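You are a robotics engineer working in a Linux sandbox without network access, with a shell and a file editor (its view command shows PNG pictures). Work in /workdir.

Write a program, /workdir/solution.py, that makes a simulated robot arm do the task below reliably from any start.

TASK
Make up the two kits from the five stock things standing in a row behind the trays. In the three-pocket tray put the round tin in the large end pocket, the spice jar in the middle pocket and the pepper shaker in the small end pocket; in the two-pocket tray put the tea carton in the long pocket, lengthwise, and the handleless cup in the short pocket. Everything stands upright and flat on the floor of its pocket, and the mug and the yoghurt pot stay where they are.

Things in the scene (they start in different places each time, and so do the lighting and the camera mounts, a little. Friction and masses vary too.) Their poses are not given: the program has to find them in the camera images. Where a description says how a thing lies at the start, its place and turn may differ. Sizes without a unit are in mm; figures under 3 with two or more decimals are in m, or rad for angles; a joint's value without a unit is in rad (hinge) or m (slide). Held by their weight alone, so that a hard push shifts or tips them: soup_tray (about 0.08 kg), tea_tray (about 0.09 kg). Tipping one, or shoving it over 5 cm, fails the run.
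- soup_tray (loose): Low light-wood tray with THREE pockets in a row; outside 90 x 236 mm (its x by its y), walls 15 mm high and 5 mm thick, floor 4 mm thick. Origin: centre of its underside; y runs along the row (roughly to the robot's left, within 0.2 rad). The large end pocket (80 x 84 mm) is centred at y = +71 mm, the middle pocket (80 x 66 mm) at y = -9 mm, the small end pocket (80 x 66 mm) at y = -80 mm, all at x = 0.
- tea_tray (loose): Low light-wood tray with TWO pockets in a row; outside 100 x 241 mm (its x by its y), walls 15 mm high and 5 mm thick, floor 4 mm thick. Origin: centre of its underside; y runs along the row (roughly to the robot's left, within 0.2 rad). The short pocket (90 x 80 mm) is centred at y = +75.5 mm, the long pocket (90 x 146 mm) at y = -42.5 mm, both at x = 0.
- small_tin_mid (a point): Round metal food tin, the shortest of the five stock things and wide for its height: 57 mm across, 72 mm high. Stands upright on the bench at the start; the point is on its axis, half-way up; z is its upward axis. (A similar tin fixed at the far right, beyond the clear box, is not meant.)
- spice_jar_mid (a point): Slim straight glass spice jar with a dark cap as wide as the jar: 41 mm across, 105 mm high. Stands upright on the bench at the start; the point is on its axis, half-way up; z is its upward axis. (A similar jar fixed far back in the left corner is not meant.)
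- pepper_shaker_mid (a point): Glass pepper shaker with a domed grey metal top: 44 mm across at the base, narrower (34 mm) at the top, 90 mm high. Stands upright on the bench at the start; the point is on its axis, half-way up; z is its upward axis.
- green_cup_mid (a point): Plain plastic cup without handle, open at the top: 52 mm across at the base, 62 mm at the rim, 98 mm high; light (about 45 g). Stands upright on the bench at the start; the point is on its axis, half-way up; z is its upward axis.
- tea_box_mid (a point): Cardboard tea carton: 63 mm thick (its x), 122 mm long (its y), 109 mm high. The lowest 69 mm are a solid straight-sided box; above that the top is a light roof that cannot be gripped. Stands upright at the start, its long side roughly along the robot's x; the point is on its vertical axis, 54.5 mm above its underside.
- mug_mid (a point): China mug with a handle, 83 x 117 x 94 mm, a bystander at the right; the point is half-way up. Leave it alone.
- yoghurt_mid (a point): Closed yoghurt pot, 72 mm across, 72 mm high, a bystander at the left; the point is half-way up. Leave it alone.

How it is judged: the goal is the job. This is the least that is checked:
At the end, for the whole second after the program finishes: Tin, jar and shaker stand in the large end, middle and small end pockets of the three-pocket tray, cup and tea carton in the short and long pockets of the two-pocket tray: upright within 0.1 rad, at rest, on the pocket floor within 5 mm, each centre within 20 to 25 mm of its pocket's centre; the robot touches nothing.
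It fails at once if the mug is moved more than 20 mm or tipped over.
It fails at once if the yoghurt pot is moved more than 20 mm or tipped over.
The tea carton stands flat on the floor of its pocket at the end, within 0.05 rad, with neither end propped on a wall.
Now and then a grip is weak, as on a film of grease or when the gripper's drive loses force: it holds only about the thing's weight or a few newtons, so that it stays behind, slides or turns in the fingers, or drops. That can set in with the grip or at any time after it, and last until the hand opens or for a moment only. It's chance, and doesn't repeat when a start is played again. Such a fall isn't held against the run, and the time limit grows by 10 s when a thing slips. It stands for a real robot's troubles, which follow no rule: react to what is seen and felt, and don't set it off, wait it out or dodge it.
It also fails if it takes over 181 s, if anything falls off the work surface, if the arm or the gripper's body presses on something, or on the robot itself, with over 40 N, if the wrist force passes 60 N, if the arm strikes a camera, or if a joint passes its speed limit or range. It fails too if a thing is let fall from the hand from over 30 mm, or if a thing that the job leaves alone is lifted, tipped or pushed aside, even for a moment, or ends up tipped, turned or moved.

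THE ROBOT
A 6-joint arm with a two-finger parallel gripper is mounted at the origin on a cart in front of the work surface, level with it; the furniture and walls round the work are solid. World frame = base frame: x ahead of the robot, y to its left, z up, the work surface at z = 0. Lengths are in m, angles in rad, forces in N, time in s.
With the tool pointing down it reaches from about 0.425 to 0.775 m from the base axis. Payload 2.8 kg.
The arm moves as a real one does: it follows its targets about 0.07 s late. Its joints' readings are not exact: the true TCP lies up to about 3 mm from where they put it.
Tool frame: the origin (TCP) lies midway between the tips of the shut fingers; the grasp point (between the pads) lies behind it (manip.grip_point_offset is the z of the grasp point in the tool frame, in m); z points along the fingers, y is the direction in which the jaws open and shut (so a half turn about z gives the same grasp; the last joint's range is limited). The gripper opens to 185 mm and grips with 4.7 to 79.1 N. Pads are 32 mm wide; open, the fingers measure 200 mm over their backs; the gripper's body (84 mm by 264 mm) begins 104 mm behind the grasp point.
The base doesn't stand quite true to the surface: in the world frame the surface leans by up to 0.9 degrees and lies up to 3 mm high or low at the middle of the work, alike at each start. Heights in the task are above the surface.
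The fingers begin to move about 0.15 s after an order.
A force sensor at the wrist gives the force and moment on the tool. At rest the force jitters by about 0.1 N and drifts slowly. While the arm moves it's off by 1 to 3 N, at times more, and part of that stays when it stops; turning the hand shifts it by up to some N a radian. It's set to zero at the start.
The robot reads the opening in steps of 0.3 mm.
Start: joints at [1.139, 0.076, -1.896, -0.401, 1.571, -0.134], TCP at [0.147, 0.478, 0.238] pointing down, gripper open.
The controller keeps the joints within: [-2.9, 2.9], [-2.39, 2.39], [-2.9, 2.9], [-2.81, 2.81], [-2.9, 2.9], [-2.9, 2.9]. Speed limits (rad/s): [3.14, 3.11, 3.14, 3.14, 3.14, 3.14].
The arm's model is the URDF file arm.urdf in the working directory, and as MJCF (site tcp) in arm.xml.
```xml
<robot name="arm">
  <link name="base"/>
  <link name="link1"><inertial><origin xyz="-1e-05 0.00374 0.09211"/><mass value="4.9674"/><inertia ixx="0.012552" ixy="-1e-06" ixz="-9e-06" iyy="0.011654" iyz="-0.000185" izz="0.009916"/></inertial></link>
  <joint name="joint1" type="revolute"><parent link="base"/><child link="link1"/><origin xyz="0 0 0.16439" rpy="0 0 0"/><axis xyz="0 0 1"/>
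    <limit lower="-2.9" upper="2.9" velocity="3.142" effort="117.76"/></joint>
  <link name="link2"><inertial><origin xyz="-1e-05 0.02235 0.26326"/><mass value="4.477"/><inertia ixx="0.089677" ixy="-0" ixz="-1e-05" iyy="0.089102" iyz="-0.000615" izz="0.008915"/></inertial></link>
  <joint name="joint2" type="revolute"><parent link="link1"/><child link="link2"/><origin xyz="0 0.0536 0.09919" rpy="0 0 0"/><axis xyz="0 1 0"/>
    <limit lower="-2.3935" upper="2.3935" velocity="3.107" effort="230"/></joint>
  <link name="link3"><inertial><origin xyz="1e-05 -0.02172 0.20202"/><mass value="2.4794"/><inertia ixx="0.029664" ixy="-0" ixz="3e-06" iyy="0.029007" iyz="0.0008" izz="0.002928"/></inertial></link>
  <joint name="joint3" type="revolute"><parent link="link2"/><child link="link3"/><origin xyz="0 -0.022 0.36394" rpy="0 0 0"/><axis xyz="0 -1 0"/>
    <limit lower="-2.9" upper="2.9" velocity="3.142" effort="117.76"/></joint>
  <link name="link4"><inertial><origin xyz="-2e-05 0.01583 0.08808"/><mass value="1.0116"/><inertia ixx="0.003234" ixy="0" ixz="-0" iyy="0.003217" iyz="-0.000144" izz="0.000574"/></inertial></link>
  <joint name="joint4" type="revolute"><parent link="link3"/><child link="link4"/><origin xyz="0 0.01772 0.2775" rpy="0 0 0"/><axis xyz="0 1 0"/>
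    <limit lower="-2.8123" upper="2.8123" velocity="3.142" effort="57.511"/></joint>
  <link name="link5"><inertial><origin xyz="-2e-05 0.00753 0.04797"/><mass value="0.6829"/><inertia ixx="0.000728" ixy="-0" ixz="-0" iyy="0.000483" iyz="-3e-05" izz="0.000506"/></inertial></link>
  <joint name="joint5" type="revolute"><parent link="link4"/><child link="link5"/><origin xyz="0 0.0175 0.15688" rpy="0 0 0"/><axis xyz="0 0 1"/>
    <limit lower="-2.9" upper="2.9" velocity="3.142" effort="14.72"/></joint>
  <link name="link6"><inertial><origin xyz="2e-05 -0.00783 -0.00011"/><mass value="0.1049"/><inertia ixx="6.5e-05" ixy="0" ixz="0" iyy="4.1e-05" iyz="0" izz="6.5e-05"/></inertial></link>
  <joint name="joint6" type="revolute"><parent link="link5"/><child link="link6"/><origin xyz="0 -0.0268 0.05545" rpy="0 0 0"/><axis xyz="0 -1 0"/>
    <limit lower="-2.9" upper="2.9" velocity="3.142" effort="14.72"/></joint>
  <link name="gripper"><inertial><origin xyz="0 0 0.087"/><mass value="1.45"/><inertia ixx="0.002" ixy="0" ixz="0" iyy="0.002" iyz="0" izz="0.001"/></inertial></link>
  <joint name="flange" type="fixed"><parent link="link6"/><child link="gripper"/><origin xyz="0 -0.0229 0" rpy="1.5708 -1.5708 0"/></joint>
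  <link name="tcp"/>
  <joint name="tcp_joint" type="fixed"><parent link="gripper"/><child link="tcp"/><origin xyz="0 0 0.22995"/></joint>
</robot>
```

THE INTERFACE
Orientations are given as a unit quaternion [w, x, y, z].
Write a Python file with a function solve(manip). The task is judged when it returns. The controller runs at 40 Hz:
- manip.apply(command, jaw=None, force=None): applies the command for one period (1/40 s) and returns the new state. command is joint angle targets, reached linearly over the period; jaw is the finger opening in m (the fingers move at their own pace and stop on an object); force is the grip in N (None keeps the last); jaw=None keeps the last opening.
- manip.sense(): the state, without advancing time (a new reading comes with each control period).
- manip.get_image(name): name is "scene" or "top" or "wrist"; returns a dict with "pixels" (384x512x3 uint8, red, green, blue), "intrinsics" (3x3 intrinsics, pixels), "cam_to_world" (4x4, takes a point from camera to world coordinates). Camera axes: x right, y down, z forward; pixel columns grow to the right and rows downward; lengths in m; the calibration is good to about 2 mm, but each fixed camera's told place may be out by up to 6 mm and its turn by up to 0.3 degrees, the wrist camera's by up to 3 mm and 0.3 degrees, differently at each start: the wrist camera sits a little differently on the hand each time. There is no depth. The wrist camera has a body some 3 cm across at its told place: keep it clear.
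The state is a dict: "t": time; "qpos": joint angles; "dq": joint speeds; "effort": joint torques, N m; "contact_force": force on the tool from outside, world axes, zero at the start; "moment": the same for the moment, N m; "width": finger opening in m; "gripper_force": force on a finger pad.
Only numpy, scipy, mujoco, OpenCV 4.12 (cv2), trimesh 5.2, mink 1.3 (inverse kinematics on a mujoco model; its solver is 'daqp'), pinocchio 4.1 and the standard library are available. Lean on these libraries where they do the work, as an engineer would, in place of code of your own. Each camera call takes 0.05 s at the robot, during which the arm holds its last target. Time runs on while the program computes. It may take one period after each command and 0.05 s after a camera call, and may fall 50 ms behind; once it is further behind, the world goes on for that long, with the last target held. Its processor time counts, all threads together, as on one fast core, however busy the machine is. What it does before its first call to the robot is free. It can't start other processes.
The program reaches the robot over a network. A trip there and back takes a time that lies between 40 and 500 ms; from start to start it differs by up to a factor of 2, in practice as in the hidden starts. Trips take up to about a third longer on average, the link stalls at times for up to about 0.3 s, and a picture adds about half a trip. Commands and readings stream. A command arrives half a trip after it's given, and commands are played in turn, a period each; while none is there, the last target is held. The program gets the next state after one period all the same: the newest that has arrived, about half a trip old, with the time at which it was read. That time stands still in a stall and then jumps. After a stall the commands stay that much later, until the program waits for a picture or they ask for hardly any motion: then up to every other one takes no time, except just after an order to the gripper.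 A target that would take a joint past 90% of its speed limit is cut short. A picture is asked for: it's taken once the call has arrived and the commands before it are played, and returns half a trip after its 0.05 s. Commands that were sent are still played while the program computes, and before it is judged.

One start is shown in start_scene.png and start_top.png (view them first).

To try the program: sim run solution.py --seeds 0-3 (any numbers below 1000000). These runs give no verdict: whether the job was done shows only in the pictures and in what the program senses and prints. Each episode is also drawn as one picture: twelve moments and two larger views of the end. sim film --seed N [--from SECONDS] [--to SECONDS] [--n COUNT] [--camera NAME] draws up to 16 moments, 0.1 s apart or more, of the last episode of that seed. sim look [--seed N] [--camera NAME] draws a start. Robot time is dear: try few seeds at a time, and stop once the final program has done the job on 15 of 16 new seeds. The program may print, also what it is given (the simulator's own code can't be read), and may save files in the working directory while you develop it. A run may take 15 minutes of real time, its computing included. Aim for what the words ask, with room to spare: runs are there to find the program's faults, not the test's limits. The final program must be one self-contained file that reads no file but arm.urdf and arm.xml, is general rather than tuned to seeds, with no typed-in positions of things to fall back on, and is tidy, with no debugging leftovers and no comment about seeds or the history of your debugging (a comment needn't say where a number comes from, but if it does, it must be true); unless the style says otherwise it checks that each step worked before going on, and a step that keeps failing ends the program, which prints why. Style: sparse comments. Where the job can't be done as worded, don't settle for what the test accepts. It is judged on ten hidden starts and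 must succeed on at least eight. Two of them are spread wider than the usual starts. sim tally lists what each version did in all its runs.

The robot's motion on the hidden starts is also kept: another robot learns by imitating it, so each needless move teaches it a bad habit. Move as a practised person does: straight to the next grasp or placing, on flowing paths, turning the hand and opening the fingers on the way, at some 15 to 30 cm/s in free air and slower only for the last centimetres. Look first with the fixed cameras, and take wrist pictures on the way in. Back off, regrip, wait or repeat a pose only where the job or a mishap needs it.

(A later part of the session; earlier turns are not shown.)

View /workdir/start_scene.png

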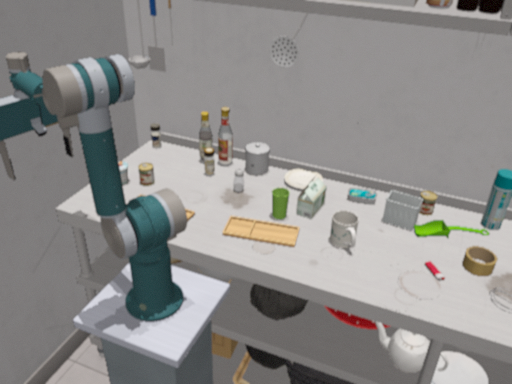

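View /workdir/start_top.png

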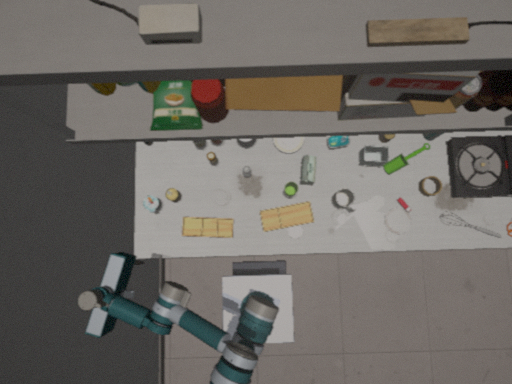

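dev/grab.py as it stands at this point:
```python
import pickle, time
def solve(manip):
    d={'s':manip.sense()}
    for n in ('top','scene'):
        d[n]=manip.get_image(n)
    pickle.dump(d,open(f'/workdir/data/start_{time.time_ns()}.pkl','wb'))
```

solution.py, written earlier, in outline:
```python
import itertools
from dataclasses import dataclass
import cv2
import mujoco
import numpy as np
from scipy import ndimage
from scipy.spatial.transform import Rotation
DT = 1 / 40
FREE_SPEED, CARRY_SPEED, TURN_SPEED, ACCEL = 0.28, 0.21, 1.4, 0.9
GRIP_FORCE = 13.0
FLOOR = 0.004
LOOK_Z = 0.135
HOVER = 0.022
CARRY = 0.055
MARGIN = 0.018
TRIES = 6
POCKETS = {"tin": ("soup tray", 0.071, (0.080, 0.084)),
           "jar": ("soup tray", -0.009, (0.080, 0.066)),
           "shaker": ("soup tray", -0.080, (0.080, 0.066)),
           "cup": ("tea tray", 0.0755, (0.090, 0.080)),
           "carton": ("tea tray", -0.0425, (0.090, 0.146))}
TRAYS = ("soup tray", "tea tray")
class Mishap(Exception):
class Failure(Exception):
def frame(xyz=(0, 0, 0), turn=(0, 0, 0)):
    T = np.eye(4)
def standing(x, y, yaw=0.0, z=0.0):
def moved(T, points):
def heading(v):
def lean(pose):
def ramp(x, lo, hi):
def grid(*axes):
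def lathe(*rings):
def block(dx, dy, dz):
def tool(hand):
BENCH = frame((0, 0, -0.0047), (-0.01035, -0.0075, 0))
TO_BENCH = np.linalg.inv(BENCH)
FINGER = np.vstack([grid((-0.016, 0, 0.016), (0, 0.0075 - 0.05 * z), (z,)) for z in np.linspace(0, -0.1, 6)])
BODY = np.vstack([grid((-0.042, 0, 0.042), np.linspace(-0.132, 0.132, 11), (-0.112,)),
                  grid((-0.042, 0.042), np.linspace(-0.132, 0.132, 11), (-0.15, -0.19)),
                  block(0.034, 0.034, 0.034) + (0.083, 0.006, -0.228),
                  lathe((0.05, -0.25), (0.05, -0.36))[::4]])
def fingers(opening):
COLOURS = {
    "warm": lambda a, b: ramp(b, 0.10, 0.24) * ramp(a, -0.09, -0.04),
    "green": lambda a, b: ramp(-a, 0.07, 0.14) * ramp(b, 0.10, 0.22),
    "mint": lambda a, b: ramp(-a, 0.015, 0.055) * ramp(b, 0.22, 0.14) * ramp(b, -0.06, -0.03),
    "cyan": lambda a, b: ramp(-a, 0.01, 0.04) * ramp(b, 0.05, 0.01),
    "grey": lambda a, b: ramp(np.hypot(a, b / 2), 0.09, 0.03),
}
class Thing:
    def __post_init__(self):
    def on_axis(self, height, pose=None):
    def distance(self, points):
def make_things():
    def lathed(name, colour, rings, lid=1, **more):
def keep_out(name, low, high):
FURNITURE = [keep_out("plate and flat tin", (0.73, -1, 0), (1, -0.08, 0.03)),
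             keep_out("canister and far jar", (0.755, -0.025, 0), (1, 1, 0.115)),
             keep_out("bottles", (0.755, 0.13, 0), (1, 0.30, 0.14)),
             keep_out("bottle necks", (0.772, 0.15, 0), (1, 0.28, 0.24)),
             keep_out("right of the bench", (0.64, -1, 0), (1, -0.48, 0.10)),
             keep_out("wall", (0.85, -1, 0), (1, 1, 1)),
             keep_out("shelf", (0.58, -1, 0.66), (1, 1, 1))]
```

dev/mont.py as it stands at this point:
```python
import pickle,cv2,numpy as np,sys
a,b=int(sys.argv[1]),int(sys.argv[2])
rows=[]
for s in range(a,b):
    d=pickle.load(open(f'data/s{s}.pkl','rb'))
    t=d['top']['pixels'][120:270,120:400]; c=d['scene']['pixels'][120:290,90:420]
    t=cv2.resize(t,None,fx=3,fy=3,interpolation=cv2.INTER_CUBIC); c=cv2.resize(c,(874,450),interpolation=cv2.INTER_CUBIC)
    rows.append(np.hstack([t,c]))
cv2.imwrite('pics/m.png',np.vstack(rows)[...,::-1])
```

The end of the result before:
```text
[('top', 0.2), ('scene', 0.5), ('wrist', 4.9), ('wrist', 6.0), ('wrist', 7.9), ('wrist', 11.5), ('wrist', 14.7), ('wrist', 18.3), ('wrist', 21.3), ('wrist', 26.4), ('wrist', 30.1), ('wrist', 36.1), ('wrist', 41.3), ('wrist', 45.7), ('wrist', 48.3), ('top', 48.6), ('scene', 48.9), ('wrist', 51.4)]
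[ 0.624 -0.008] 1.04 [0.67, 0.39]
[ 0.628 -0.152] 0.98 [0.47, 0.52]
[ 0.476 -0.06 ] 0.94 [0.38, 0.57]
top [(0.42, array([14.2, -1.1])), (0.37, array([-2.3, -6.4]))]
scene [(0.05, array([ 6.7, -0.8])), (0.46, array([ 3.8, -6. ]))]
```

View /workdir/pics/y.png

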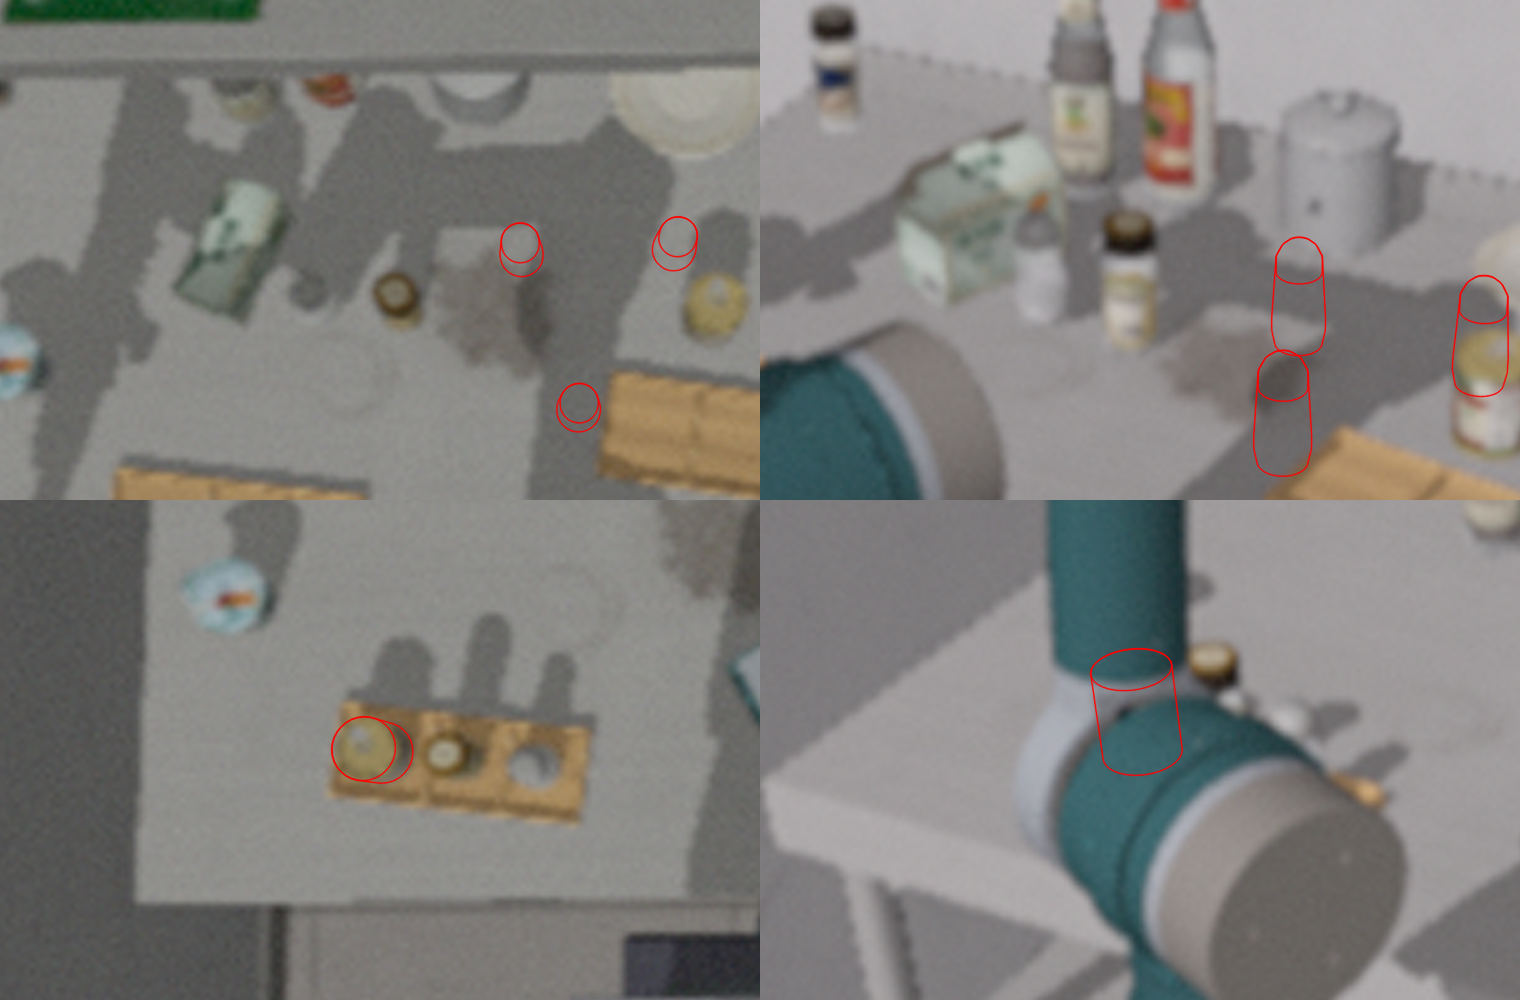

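```bash
cd /workdir && export OMP_NUM_THREADS=1 && sim run dev/grab.py --seeds 60-99 > /tmp/grab.txt 2>&1; tail -1 /tmp/grab.txt; python - <<'E'
import glob,os,pickle
fs=sorted(glob.glob('data/start_*.pkl'));print(len(fs))
for i,f in enumerate(fs): os.rename(f,f'data/s{60+i}.pkl')
for k,s in enumerate((205,206,200)):
    p=pickle.load(open(f'data/r{s}.pkl','rb'))[0];pickle.dump(dict(s=p[0]['s'],top=p[0],scene=p[1]),open(f'data/s{101+k}.pkl','wb'))
E
for a in 60 76 92; do python dev/dry.py $a $((a+16>104?104:a+16)) > /tmp/dry$a.txt 2>&1 & done; wait; cat /tmp/dry60.txt /tmp/dry76.txt /tmp/dry92.txt; python -c "
import cv2,numpy as np;cv2.imwrite('pics/y.png',np.vstack([cv2.imread(f'pics/d{a}.png') for a in(60,76)]))"
```

View /workdir/pics/y.png

View /workdir/pics/d92.png

```text
40 run
40
60 [1.2, 0.92] [1.41, 0.95] 0 ['sha sp30 rm55 h55', 'jar sp30 rm17 h55', 'tin sp30 rm43 h55', 'car sp30 rm57 h55', 'cup sp30 rm20 h55'] 24.575 0.07
61 [1.65, 0.77] [1.55, 1.18] 0 ['cup sp30 rm17 h55', 'sha sp30 rm65 h55', 'tin sp30 rm47 h55', 'jar sp30 rm42 h55', 'car sp30 rm5 h55'] 24.2 0.07
62 [1.65, 0.96] [1.56, 1.2] 0 ['car sp30 rm32 h55', 'jar sp30 rm42 h55', 'sha sp30 rm60 h55', 'cup sp30 rm38 h130', 'tin sp30 rm67 h55'] 26.575 0.09
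63 [1.41, 0.86] [1.31, 1.06] 0 ['car sp30 rm64 h55', 'tin sp30 rm47 h55', 'cup sp30 rm75 h130', 'jar sp30 rm27 h55', 'sha sp30 rm47 h55'] 25.5 0.07
64 [1.61, 1.1] [1.55, 1.22] 0 ['sha sp30 rm53 h55', 'tin sp30 rm27 h55', 'car sp30 rm54 h55', 'jar sp30 rm15 h130', 'cup sp30 rm55 h130'] 29.225 0.11
65 [1.03, 1.02] [1.32, 1.08] 2 ['sha sp30 rm14 h55', 'tin sp30 rm45 h55', 'cup sp30 rm60 h55', 'jar sp30 rm57 h130', 'car sp30 rm79 h55'] 26.075 0.11
66 [1.69, 0.98] [1.5, 1.23] 0 ['cup sp30 rm23 h55', 'sha sp30 rm27 h55', 'car sp30 rm42 h130', 'tin sp30 rm35 h55', 'jar sp30 rm69 h55'] 24.15 0.08
67 [1.39, 1.38] [1.4, 1.02] 1 ['sha sp30 rm14 h130', 'cup sp30 rm33 h130', 'jar sp30 rm26 h130', 'tin sp30 rm33 h55', 'car sp30 rm46 h55'] 25.525 0.07
68 [1.58, 0.99] [1.47, 1.06] 0 ['car sp30 rm66 h55', 'jar sp30 rm71 h55', 'sha sp30 rm42 h55', 'cup sp30 rm23 h55', 'tin sp30 rm52 h130'] 30.5 0.1
69 [1.34, 0.88] [1.42, 0.91] 0 ['car sp30 rm44 h55', 'sha sp30 rm15 h75', 'cup sp30 rm41 h55', 'jar sp30 rm78 h130', 'tin sp30 rm12 h55'] 28.65 0.08
70 [1.1, 1.01] [1.1, 0.92] 1 ['sha sp30 rm19 h100', 'tin sp30 rm40 h55', 'jar sp30 rm44 h55', 'cup sp30 rm63 h55', 'car sp30 rm53 h55'] 24.45 0.07
71 [1.41, 0.81] [1.38, 1.04] 0 ['tin sp30 rm62 h55', 'sha sp30 rm55 h55', 'car sp30 rm42 h55', 'jar sp30 rm29 h130', 'cup sp30 rm30 h55'] 25.225 0.1
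72 [1.44, 0.75] [1.27, 0.98] 0 ['sha sp30 rm19 h155', 'jar sp30 rm65 h55', 'cup sp30 rm59 h55', 'car sp30 rm57 h55', 'tin sp30 rm70 h55'] 25.125 0.07
73 [1.42, 0.96] [1.39, 1.1] 0 ['car sp30 rm37 h55', 'tin sp30 rm32 h55', 'jar sp30 rm56 h55', 'cup sp30 rm32 h130', 'sha sp30 rm48 h55'] 27.075 0.08
74 [1.04, 0.95] [1.25, 1.01] 2 ['sha sp30 rm16 h55', 'car sp30 rm33 h130', 'cup sp30 rm41 h130', 'tin sp30 rm39 h130', 'jar sp30 rm71 h55'] 27.625 0.07
75 [1.67, 0.86] [1.6, 1.12] 0 ['jar sp30 rm48 h55', 'car sp30 rm56 h55', 'sha sp30 rm15 h55', 'tin sp30 rm27 h130', 'cup sp30 rm36 h55'] 27.025 0.08
76 [1.29, 1.12] [1.2, 0.96] 1 ['sha sp30 rm35 h55', 'car sp30 rm83 h55', 'cup sp30 rm56 h55', 'jar sp30 rm25 h55', '!!!!tin there is no room to move it'] 23.45 0.07
77 [1.55, 1.17] [1.54, 1.15] 0 ['jar sp30 rm64 h130', 'cup sp30 rm78 h55', 'sha sp30 rm15 h130', 'tin sp30 rm97 h55', 'car sp30 rm59 h55'] 29.125 0.22
78 [1.2, 1.0] [1.39, 1.04] 1 ['sha sp30 rm23 h130', 'tin sp30 rm43 h55', 'car sp30 rm28 h55', 'cup sp30 rm51 h55', 'jar sp30 rm44 h55'] 24.45 0.22
79 [1.44, 0.65] [1.42, 0.99] 0 ['tin sp30 rm23 h75', 'car sp30 rm50 h55', 'sha sp30 rm29 h100', 'cup sp30 rm59 h130', 'jar sp30 rm79 h55'] 29.225 0.14
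80 [1.63, 0.86] [1.4, 1.16] 0 ['cup sp30 rm20 h55', 'car sp30 rm54 h55', 'tin sp30 rm52 h55', 'sha sp30 rm16 h55', 'jar sp30 rm28 h55'] 23.675 0.07
81 [1.15, 1.12] [1.49, 1.14] 2 ['cup sp30 rm21 h55', 'car sp30 rm53 h55', 'jar sp30 rm16 h55', 'tin sp30 rm50 h55', '!!!!shaker there is no room to move it'] 16.95 0.07
82 [1.64, 1.23] [1.64, 1.07] 0 ['jar sp30 rm14 h55', 'tin sp30 rm43 h55', 'cup sp30 rm59 h55', 'sha sp30 rm6 h55', 'car sp30 rm55 h55'] 28.45 0.07
83 [1.55, 0.99] [1.51, 1.2] 0 ['jar sp30 rm16 h55', 'tin sp30 rm35 h55', 'car sp30 rm25 h130', 'sha sp30 rm31 h55', 'cup sp30 rm96 h55'] 25.85 0.07
84 [1.3, 0.94] [1.42, 1.13] 0 ['cup sp30 rm51 h55', 'tin sp30 rm43 h55', 'sha sp30 rm37 h55', 'jar sp30 rm25 h55', 'car sp30 rm33 h55'] 24.225 0.07
85 [1.26, 0.7] [1.54, 1.06] 0 ['jar sp30 rm34 h130', 'cup sp30 rm61 h130', 'car sp30 rm61 h55', 'sha sp30 rm52 h55', 'tin sp30 rm12 h55'] 28.775 0.09
86 [0.98, 0.91] [1.21, 0.93] 2 ['sha sp30 rm49 h55', 'jar sp30 rm57 h55', 'tin sp30 rm64 h55', 'cup sp30 rm34 h130', 'car sp30 rm55 h55'] 24.8 0.07
87 [1.26, 0.99] [1.4, 0.99] 0 ['cup sp30 rm39 h55', 'jar sp30 rm55 h130', 'car sp30 rm55 h55', 'tin sp30 rm25 h55', 'sha sp30 rm48 h130'] 25.0 0.1
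88 [1.57, 0.83] [1.54, 1.01] 0 ['cup sp30 rm24 h55', 'jar sp30 rm57 h130', 'sha sp30 rm42 h55', 'tin sp30 rm43 h55', 'car sp30 rm80 h55'] 22.45 0.07
89 [1.63, 0.79] [1.4, 1.07] 0 ['car sp30 rm52 h55', 'sha sp30 rm37 h55', 'jar sp30 rm19 h55', 'tin sp30 rm58 h55', 'cup sp30 rm27 h130'] 24.35 0.07
90 [1.05, 0.88] [1.21, 0.88] 2 ['sha sp30 rm15 h130', 'cup sp30 rm46 h55', 'tin sp30 rm43 h130', 'jar sp30 rm26 h55', 'car sp30 rm61 h55'] 26.875 0.1
91 [1.74, 1.01] [1.49, 1.16] 0 ['jar sp30 rm47 h55', 'cup sp30 rm20 h55', 'tin sp30 rm25 h130', 'sha sp30 rm19 h55', 'car sp30 rm60 h55'] 27.275 0.09
92 [1.33, 1.03] [1.56, 1.23] 0 ['jar sp30 rm28 h55', 'cup sp30 rm19 h55', 'sha sp30 rm51 h130', 'tin sp30 rm43 h55', 'car sp30 rm11 h55'] 26.5 0.08
93 [1.58, 0.78] [1.59, 1.17] 0 ['sha sp30 rm57 h55', 'jar sp30 rm54 h55', 'car sp30 rm72 h55', 'tin sp30 rm50 h55', 'cup sp30 rm28 h75'] 26.3 0.07
94 [1.3, 0.95] [1.33, 0.96] 0 ['cup sp30 rm35 h55', 'jar sp30 rm25 h130', 'tin sp30 rm56 h55', 'car sp30 rm75 h55', 'sha sp30 rm60 h55'] 24.75 0.07
95 [1.65, 0.8] [1.62, 1.12] 0 ['cup sp30 rm37 h55', 'jar sp30 rm57 h55', 'car sp30 rm32 h130', 'tin sp30 rm78 h55', 'sha sp30 rm24 h75'] 28.175 0.13
96 [1.47, 0.99] [1.53, 1.03] 0 ['cup sp30 rm18 h55', 'jar sp30 rm46 h55', 'tin sp30 rm14 h55', 'car sp30 rm62 h55', 'sha sp30 rm64 h55'] 26.45 0.06
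97 [1.36, 1.28] [1.35, 0.93] 1 ['sha sp30 rm41 h55', 'tin sp30 rm43 h55', 'cup sp30 rm41 h130', 'jar sp30 rm42 h155', 'car sp30 rm34 h130'] 27.2 0.1
98 [1.66, 0.82] [1.59, 1.21] 0 ['jar sp30 rm17 h55', 'cup sp30 rm22 h100', 'car sp30 rm30 h55', 'tin sp30 rm62 h55', 'sha sp30 rm40 h130'] 27.675 0.12
99 [1.39, 0.89] [1.55, 1.15] 0 ['cup sp30 rm15 h75', 'car sp30 rm65 h55', 'sha sp30 rm32 h55', 'tin sp30 rm26 h55', 'jar sp30 rm42 h55'] 23.025 0.07
100 [1.66, 0.91] [1.51, 1.19] 0 ['tin sp30 rm27 h55', 'sha sp30 rm47 h55', 'car sp30 rm50 h55', 'cup sp30 rm36 h75', 'jar sp30 rm71 h55'] 25.3 0.08
101 [1.04, 0.98] [1.24, 1.09] 2 ['sha sp30 rm51 h55', 'jar sp30 rm75 h55', 'car sp30 rm40 h55', 'tin sp30 rm41 h130', 'cup sp30 rm22 h130'] 30.85 0.08
102 [1.39, 1.25] [1.32, 1.14] 1 ['sha sp30 rm46 h75', 'cup sp30 rm58 h55', 'jar sp30 rm57 h130', 'car sp30 rm56 h130', 'tin sp30 rm31 h55'] 28.25 0.1
103 [1.64, 0.84] [1.5, 1.14] 0 ['jar sp30 rm71 h55', 'cup sp30 rm38 h130', 'sha sp30 rm55 h55', 'car sp30 rm45 h130', 'tin sp30 rm21 h130'] 29.1 0.09
```

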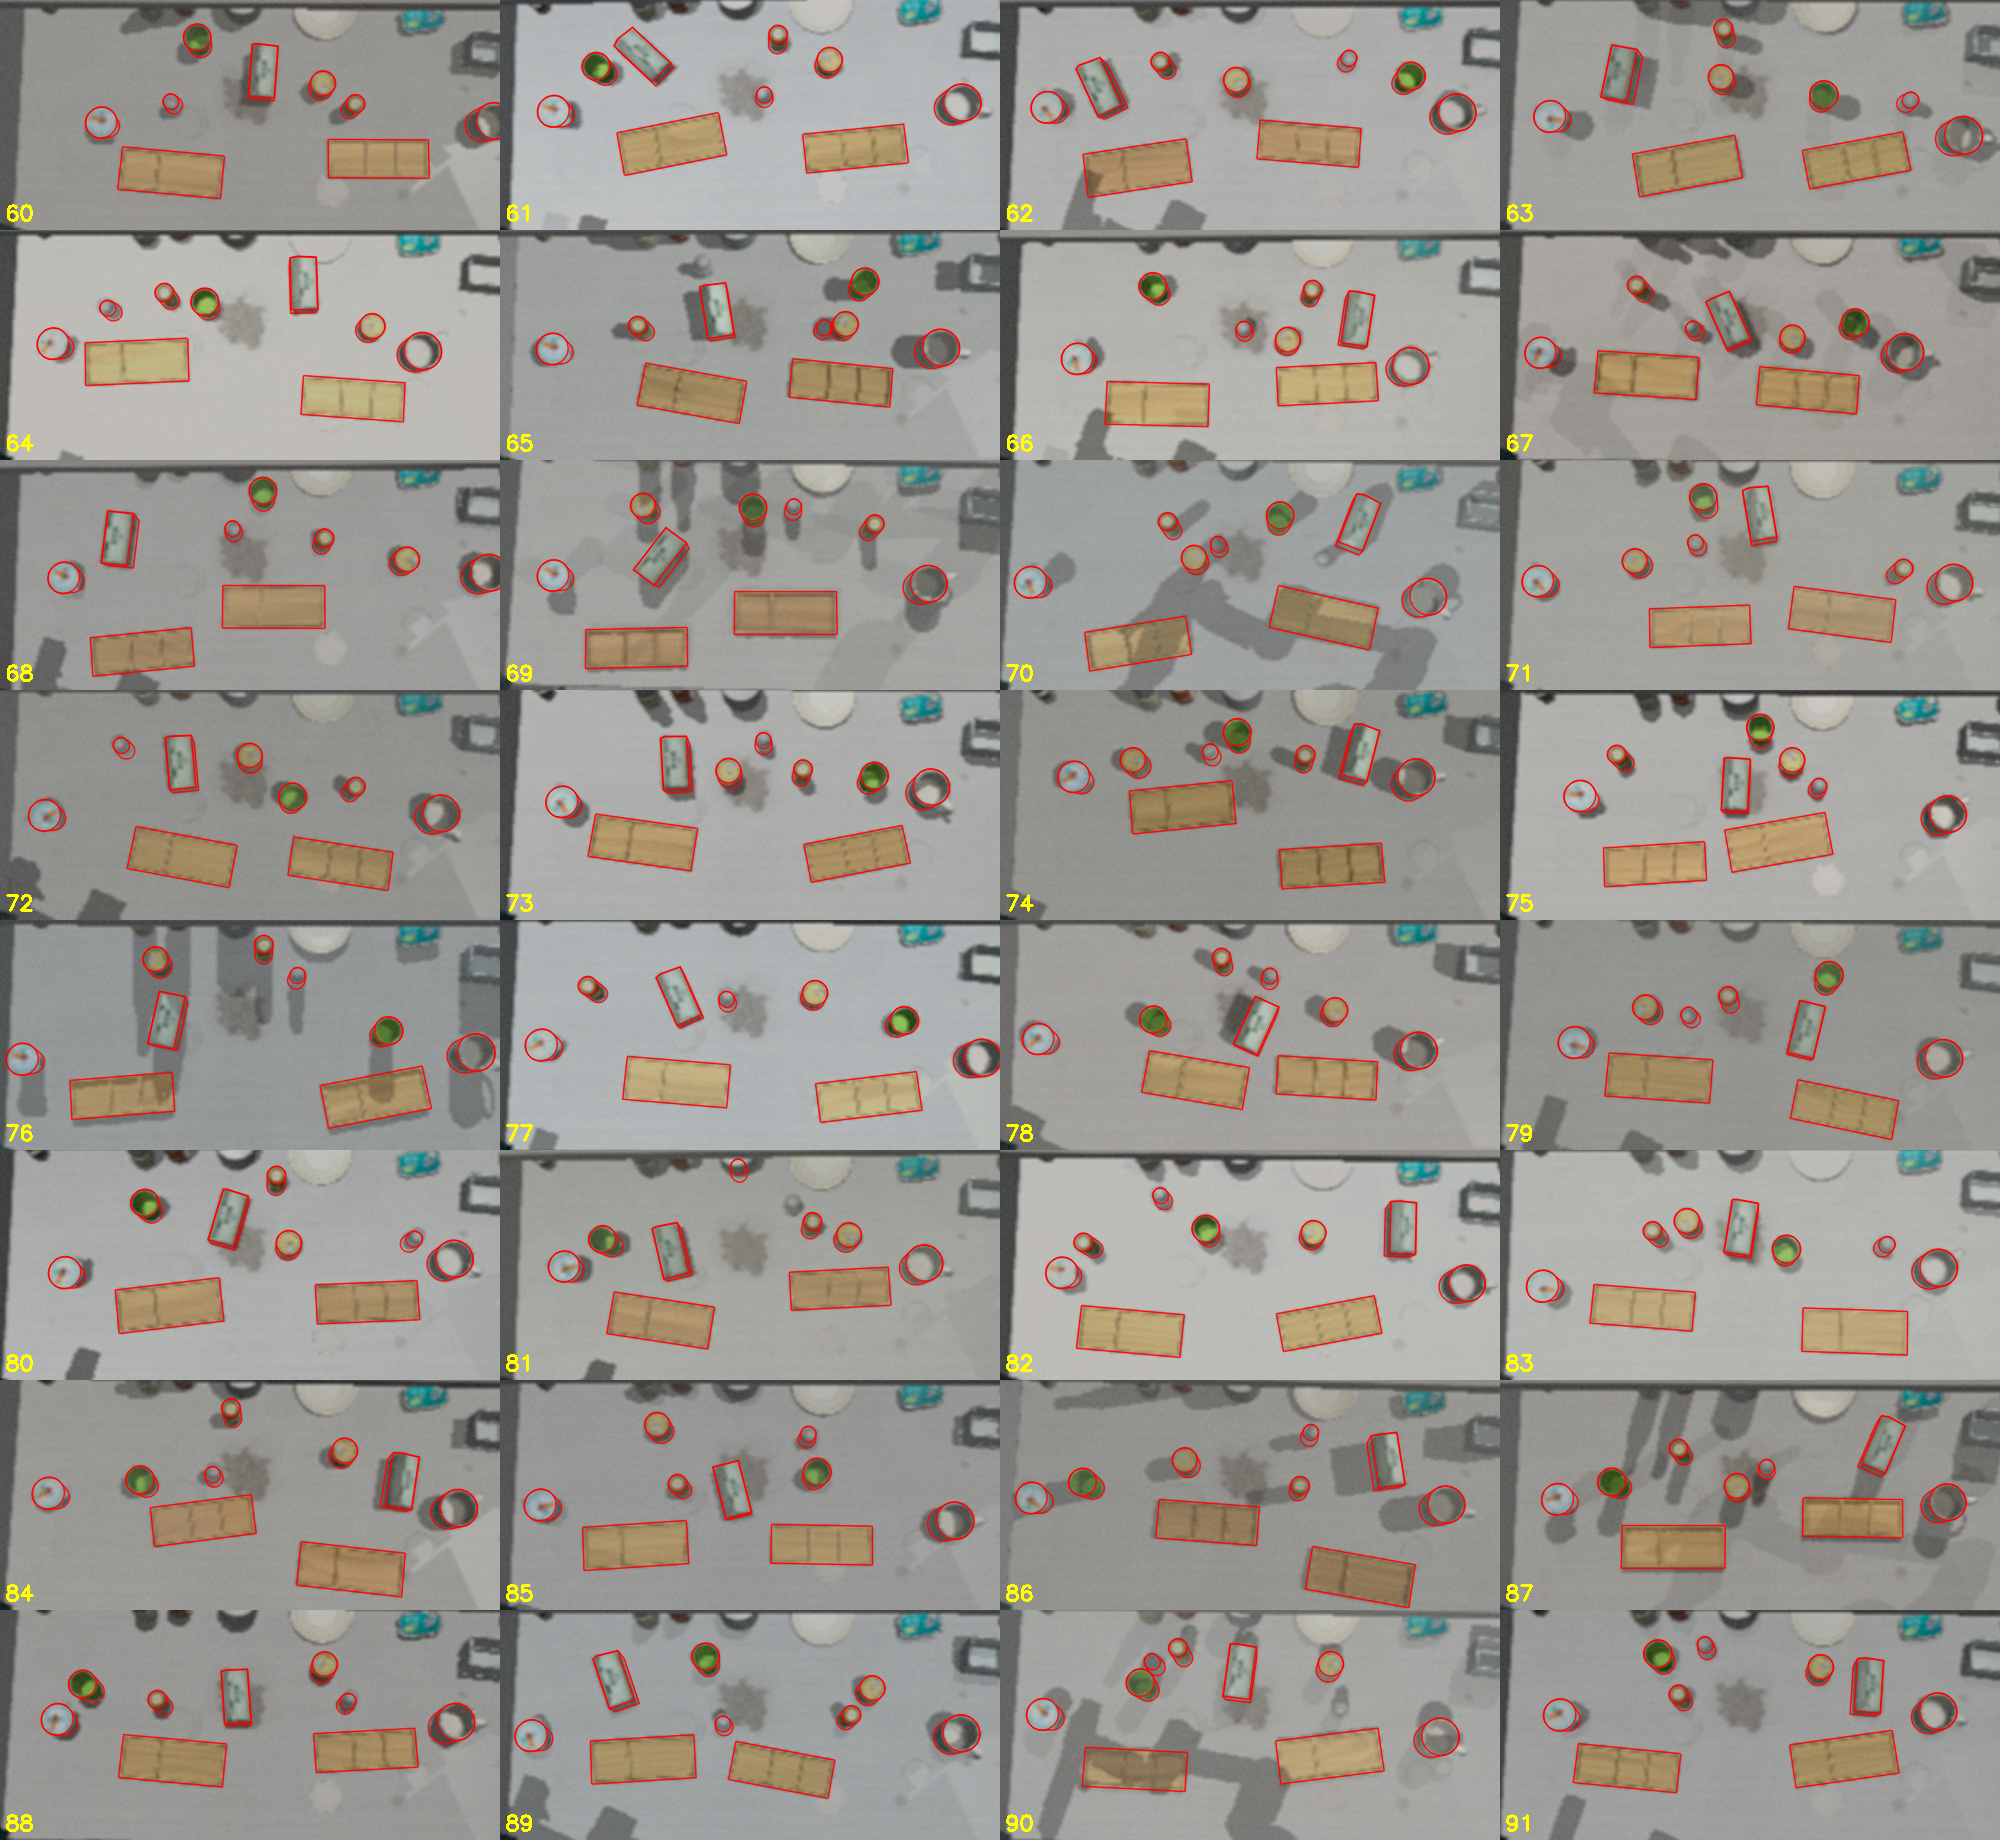

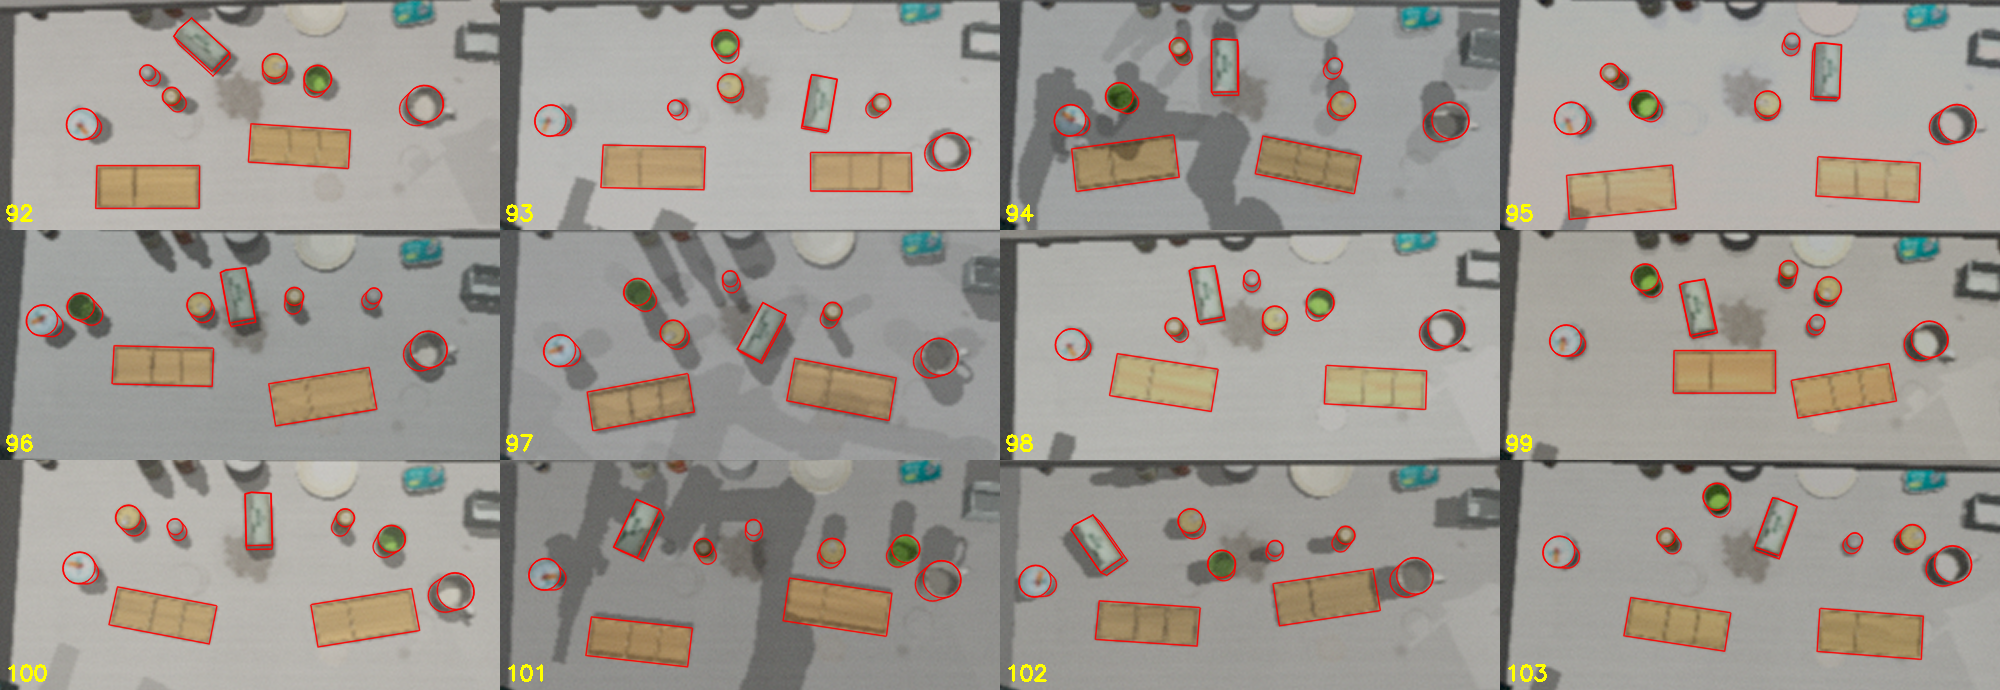

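```bash
cd /workdir && export OMP_NUM_THREADS=1 && cat > dev/t15.py <<'E'
import sys,pickle;sys.path[:0]=['.','dev']
from solution import *
man={65:(203,33),70:(325,97),81:(293,54),90:(340,88),101:(163,85)}
truth={};gaps=[]
for s in range(104):
    d=pickle.load(open(f'data/s{s}.pkl','rb'));th=make_things();top=View(d['top']);survey(th,top,View(d['scene']));t=th['shaker']
    if s in man:
        c=(top.project(np.array([[.52,0,0.]]))[0][0]*2).astype(int);uv=(c-(250,115)+man[s])/2
        r=top.pose[:3,:3]@np.linalg.solve(top.K,[*uv,1]);p=top.pose[:3,3]+r*(0.07-top.pose[2,3])/r[2];t.pose=refine(View(d['top']),t,standing(*p[:2]),.004,.002)[0]
    truth[s]={k:x.pose for k,x in th.items()}
    gaps.append([*t.pose[:2,3],min(o.distance(t.on_axis(.01)[None])[0] for k,o in th.items() if o is not t and k not in TRAYS)-.022,min(th[k].distance(t.on_axis(.01)[None])[0] for k in TRAYS)-.022])
pickle.dump(truth,open('data/truth.pkl','wb'));print(np.percentile(gaps,[0,3,50,97,100],axis=0).round(3))
print(np.percentile([[truth[s][k][0,3] for k in POCKETS] for s in truth],[0,3,50,97,100],axis=0).round(3))
cols=[]
for s in (65,70,81,90,101,74,86,20,25,52,67,76,78,97,102,46):
    d=pickle.load(open(f'data/s{s}.pkl','rb'));col=[]
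    for n in('top','scene'):
        v=View(d[n]);c=v.project(truth[s]['shaker'][None,:3,3]+(0,0,.045))[0][0].round().astype(int)
        cr=lambda im: cv2.resize(im[c[1]-20:c[1]+20,c[0]-15:c[0]+15],None,fx=4,fy=4,interpolation=cv2.INTER_NEAREST)
        p=cr(d[n]['pixels']).astype(float);col+=[np.clip((p-np.median(p))*1.8+130,0,255).astype(np.uint8),cr(np.repeat(np.clip(128+v.lab[...,2:]*2000,0,255).astype(np.uint8),3,2))]
    cols.append(np.vstack(col))
cv2.imwrite('pics/y.png',np.hstack(cols)[...,::-1])
E
python dev/t15.py
```

View /workdir/pics/y.png

```text
[[ 0.516 -0.38   0.016  0.011]
 [ 0.528 -0.358  0.023  0.031]
 [ 0.596 -0.024  0.051  0.108]
 [ 0.7    0.327  0.126  0.231]
 [ 0.72   0.364  0.145  0.292]]
[[0.519 0.51  0.516 0.515 0.52 ]
 [0.527 0.526 0.528 0.53  0.531]
 [0.599 0.606 0.596 0.606 0.604]
 [0.687 0.705 0.7   0.689 0.658]
 [0.704 0.715 0.72  0.706 0.683]]
```

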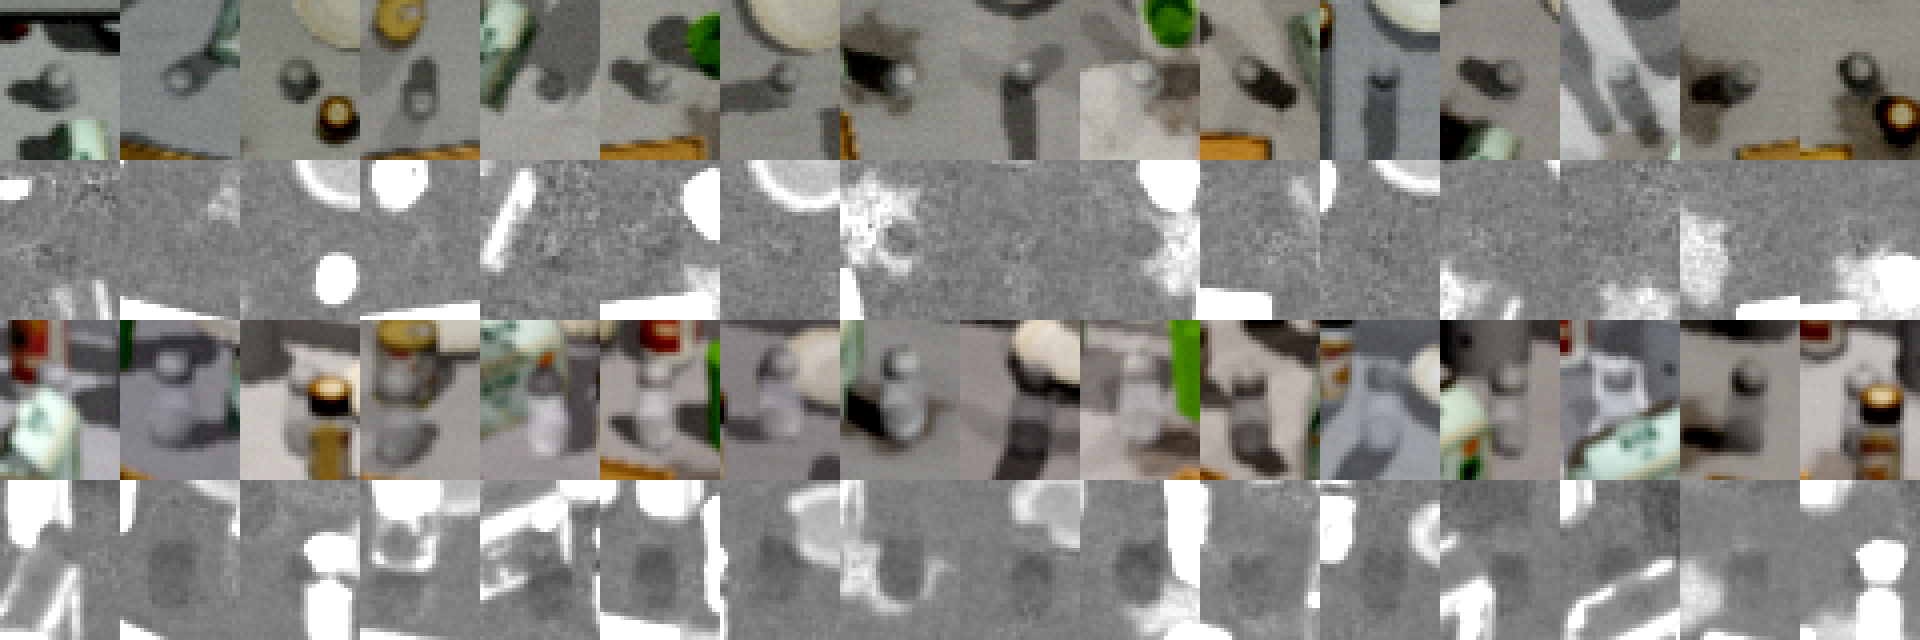

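```bash
cd /workdir && export OMP_NUM_THREADS=1 && cat > dev/t16.py <<'E'
import sys,pickle;sys.path[:0]=['.','dev']
from solution import *
truth=pickle.load(open('data/truth.pkl','rb'));D=[];dome=View.dome;View.dome=lambda s,p:0
def samp(v,pose,r,z,angles):
    a=heading(np.linalg.solve(pose,v.pose[:,3]))+np.array(angles)
    P=np.array([(r*np.cos(x),r*np.sin(x),h) for x in a for h in z]);uv=v.project(moved(pose,P))[0][None].astype(np.float32)
    return cv2.remap(v.lab,uv,None,cv2.INTER_LINEAR)[0],cv2.remap(v.visible,uv,None,cv2.INTER_NEAREST)[0]
for s in range(104):
    d=pickle.load(open(f'data/s{s}.pkl','rb'));th=make_things();top=View(d['top']);sc=View(d['scene'])
    for k in th: th[k].pose=truth[s][k]
    t=th['shaker'];others=[o for o in th.values() if o is not t];solid=[o for o in others if o.name not in TRAYS]
    for o in solid: top.hide(moved(o.pose,o.hull),1)
    View.dome=dome;c=search([top],t,[np.eye(4)],(.48,.735,-.46,.46),.004,others,count=16);View.dome=lambda s,p:0;F=[]
    for p,_ in c:
        p,e=refine(top,t,p,.004,.002)
        sc.visible[:]=1
        for o in solid:
            if sc.project(o.pose[None,:3,3])[1]<sc.project(p[None,:3,3])[1]: sc.hide(moved(o.pose,o.hull),1)
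        q,e2=refine(sc,t,p,.008,.004,least=.5);f=sc.shown(t,q)
        body,vb=samp(sc,q,.019,(.015,.03,.045),(-.5,0,.5));cap,vc=samp(sc,q,.017,(.07,),(-.5,0,.5));crown,vt=samp(sc,q,0,(.088,),(0,))
        ring,_=samp(top,p,.014,(.08,),np.arange(8)*np.pi/4);mid,_=samp(top,p,.004,(.09,),np.arange(4)*np.pi/2);out,_=samp(top,p,.027,(.06,),np.arange(8)*np.pi/4)
        m=lambda x,v: (x*v).sum()/max(v.sum(),1e-9)
        ok=vb.any()*vc.any()
        F.append(dict(true=np.linalg.norm(p[:2,3]-t.pose[:2,3])<.016,edge=e,dome=dome(top,p[None])[0],sedge=e2-.5*min(f/.5,1),sedgef=f*(e2-.5*min(f/.5,1)),sdome=dome(sc,q[None])[0],
          cap=ok*np.clip((m(body[:,0],vb)-m(cap[:,0],vc))/.15,-1,1),blue=vb.mean()*np.clip((-m(body[:,2],vb)-.006)/.01,-1,1),
          ring=np.clip((mid[:,0].mean()-ring[:,0].mean())/.1,-1,1),flat=np.clip(np.ptp(np.r_[ring[:,0],mid[:,0]])/.2,0,1),
          dark=np.clip((out[:,0].max()-mid[:,0].mean())/.4,0,1),
          gap=float(min(o.distance(p[None,:3,3]+(0,0,.01))[0] for o in solid)-.022<.01),hid=1-f))
    D.append(F)
pickle.dump(D,open('data/feat.pkl','wb'))
E
python dev/t16.py; cat > dev/t17.py <<'E'
import pickle,numpy as np
from scipy.optimize import minimize
from scipy.special import logsumexp
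D=pickle.load(open('data/feat.pkl','rb'))
print('rank of truth',[(s,[f['true'] for f in F].index(True) if any(f['true'] for f in F) else None) for s,F in enumerate(D) if not F[0]['true']])
D=[F for F in D if any(f['true'] for f in F)]
def ev(keys):
    X=[np.array([[f[k] for k in keys] for f in F],float) for F in D];Y=[np.array([f['true'] for f in F]) for F in D]
    fit=lambda I: minimize(lambda w:sum(logsumexp(X[i]@w)-logsumexp(X[i][Y[i]]@w) for i in I)+.01*w@w,np.zeros(len(keys))).x
    mg=lambda w,I:[(X[i][Y[i]]@w).max()-(X[i][~Y[i]]@w).max() for i in I]
    n=len(D);A,B=range(0,n,2),range(1,n,2);m=np.sort(mg(fit(A),B)+mg(fit(B),A));w=fit(range(n))
    print(dict(zip(keys,w.round(1).tolist())),'held-out margins',m[:7].round(1))
ev([k for k in D[0][0] if k!='true'])
for ks in (['edge','dome','sedge','sdome'],['edge','dome','sedge','sdome','gap'],['edge','dome','sedge','cap','gap'],['edge','dome','sedge','blue','gap'],['edge','dome','sedge','cap','blue','gap'],['edge','dome','sedge','sdome','cap','blue','gap'],['edge','ring','sedge','cap','blue','gap'],['edge','dome','dark','sedge','cap','blue','gap'],['edge','dome','sedge','cap','blue']): ev(ks)
E
python dev/t17.py
```

```text
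rank of truth [(1, None), (2, 3), (20, 1), (23, 1), (44, 1), (48, 1), (50, 1), (60, 1), (65, 6), (67, None), (69, 3), (70, 9), (73, 1), (74, 5), (78, 3), (87, None), (90, 7), (96, 1), (100, None), (101, 1), (102, 3)]
{'edge': 11.0, 'dome': 4.8, 'sedge': 7.4, 'sedgef': 5.0, 'sdome': -2.7, 'cap': 1.5, 'blue': 1.5, 'ring': -0.4, 'flat': 5.4, 'dark': -1.2, 'gap': -4.8, 'hid': -2.1} held-out margins [-3.7 -0.2  0.6  1.1  1.1  1.7  1.7]
{'edge': 7.6, 'dome': 14.3, 'sedge': 14.0, 'sdome': 5.6} held-out margins [-4.  -1.1 -1.  -0.6 -0.2 -0.1  0.4]
{'edge': 9.8, 'dome': 12.4, 'sedge': 14.0, 'sdome': 2.3, 'gap': -4.7} held-out margins [-3.  -1.2 -0.7 -0.6  0.2  0.2  0.6]
{'edge': 12.3, 'dome': 11.0, 'sedge': 12.0, 'cap': 1.5, 'gap': -4.7} held-out margins [-1.8 -1.4 -0.9  0.3  0.3  0.4  0.8]
{'edge': 10.8, 'dome': 8.9, 'sedge': 11.7, 'blue': 2.1, 'gap': -4.5} held-out margins [-3.4 -1.2 -0.4  0.7  0.9  1.1  1.3]
{'edge': 12.2, 'dome': 7.3, 'sedge': 9.2, 'cap': 1.4, 'blue': 1.9, 'gap': -4.1} held-out margins [-2.7 -1.1 -0.7  0.6  0.9  1.   1.6]
{'edge': 12.4, 'dome': 7.4, 'sedge': 9.3, 'sdome': -0.6, 'cap': 1.5, 'blue': 1.9, 'gap': -4.1} held-out margins [-3.3 -1.1 -0.6  0.4  0.8  0.9  1.2]
{'edge': 13.5, 'ring': 1.2, 'sedge': 10.0, 'cap': 1.3, 'blue': 2.1, 'gap': -4.1} held-out margins [-2.9 -1.2 -0.8  0.4  0.5  0.7  1.6]
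{'edge': 12.9, 'dome': 6.6, 'dark': -0.6, 'sedge': 9.2, 'cap': 1.4, 'blue': 1.8, 'gap': -4.0} held-out margins [-2.6 -1.5 -1.  -0.9  0.3  1.   1.2]
{'edge': 10.7, 'dome': 9.8, 'sedge': 10.1, 'cap': 1.6, 'blue': 2.1} held-out margins [-3.5 -2.7 -0.7  0.8  0.9  0.9  1.1]
```

```bash
cd /workdir && export OMP_NUM_THREADS=1 && sed -i 's/c=search(\[top\],t/c=search([top,sc],t/; s/p,e=refine(top,t,p,.004,.002)/e=top.match(t,p[None],.004)[0]/; s/q,e2=refine(sc,t,p,.008,.004,least=.5);/Q=varied(p,p,[0,1],grid(*[np.arange(-3,4)*.003]*2));E=sc.match(t,Q,.004,.5);q,e2=Q[E.argmax()],E.max();/' dev/t16.py && python dev/t16.py && cat >> dev/t17.py <<'E'
for ks in (['edge','dome','flat','sedge','cap','blue','gap'],['edge','dome','flat','sedgef','cap','blue','gap'],['edge','flat','sedge','cap','blue','gap'],['edge','dome','flat','sedge','cap','blue']): ev(ks)
E
python dev/t17.py
```

```text
rank of truth [(65, 3), (70, 1), (74, 1), (90, 6), (97, 1), (101, 4)]
{'edge': 9.6, 'dome': 2.9, 'sedge': 6.7, 'sedgef': 5.0, 'sdome': -1.4, 'cap': 1.2, 'blue': 2.4, 'ring': -0.5, 'flat': 8.0, 'dark': -1.7, 'gap': -4.1, 'hid': -2.1} held-out margins [-9.2 -0.4  1.6  1.7  1.8  2.1  2.2]
{'edge': 8.9, 'dome': 16.7, 'sedge': 14.5, 'sdome': 3.7} held-out margins [-4.1 -0.7  0.7  0.9  0.9  1.1  1.3]
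{'edge': 9.6, 'dome': 13.3, 'sedge': 14.0, 'sdome': 1.8, 'gap': -4.4} held-out margins [-3.5 -0.4  0.7  1.   1.   1.   1.1]
{'edge': 13.1, 'dome': 10.9, 'sedge': 12.1, 'cap': 2.1, 'gap': -4.0} held-out margins [-2.3  0.2  0.8  1.   1.4  1.4  1.6]
{'edge': 9.4, 'dome': 8.9, 'sedge': 9.5, 'blue': 2.5, 'gap': -4.2} held-out margins [-4.2  0.1  0.8  1.   1.   1.1  1.4]
{'edge': 11.4, 'dome': 7.2, 'sedge': 8.7, 'cap': 1.6, 'blue': 2.1, 'gap': -3.6} held-out margins [-4.1  0.5  0.8  0.9  1.4  1.4  1.5]
{'edge': 11.8, 'dome': 7.4, 'sedge': 9.0, 'sdome': -2.3, 'cap': 1.9, 'blue': 2.1, 'gap': -3.7} held-out margins [-4.9  0.6  1.   1.1  1.3  1.4  1.6]
{'edge': 12.4, 'ring': 1.2, 'sedge': 8.2, 'cap': 1.6, 'blue': 2.3, 'gap': -3.6} held-out margins [-11.1   0.8   1.    1.2   1.3   1.4   1.8]
{'edge': 11.6, 'dome': 6.9, 'dark': -0.3, 'sedge': 8.5, 'cap': 1.6, 'blue': 2.1, 'gap': -3.6} held-out margins [-4.7  0.5  0.9  1.4  1.5  1.5  1.9]
{'edge': 11.4, 'dome': 10.1, 'sedge': 9.8, 'cap': 1.9, 'blue': 2.0} held-out margins [-4.3 -1.5  0.6  0.8  1.1  1.3  1.9]
{'edge': 9.5, 'dome': 3.7, 'flat': 7.8, 'sedge': 9.4, 'cap': 1.5, 'blue': 2.3, 'gap': -4.3} held-out margins [-2.3  0.2  0.9  1.1  2.   2.   2.1]
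{'edge': 9.3, 'dome': 4.0, 'flat': 8.1, 'sedgef': 9.7, 'cap': 1.5, 'blue': 2.4, 'gap': -4.4} held-out margins [-2.6  0.1  0.3  0.8  1.6  1.6  1.7]
{'edge': 9.8, 'flat': 7.9, 'sedge': 10.1, 'cap': 1.6, 'blue': 2.7, 'gap': -4.7} held-out margins [-1.5  0.   1.1  1.1  1.3  1.3  1.5]
{'edge': 9.9, 'dome': 8.0, 'flat': 5.3, 'sedge': 10.4, 'cap': 1.5, 'blue': 2.0} held-out margins [-2.6 -2.   0.4  0.4  1.1  1.1  1.2]
```

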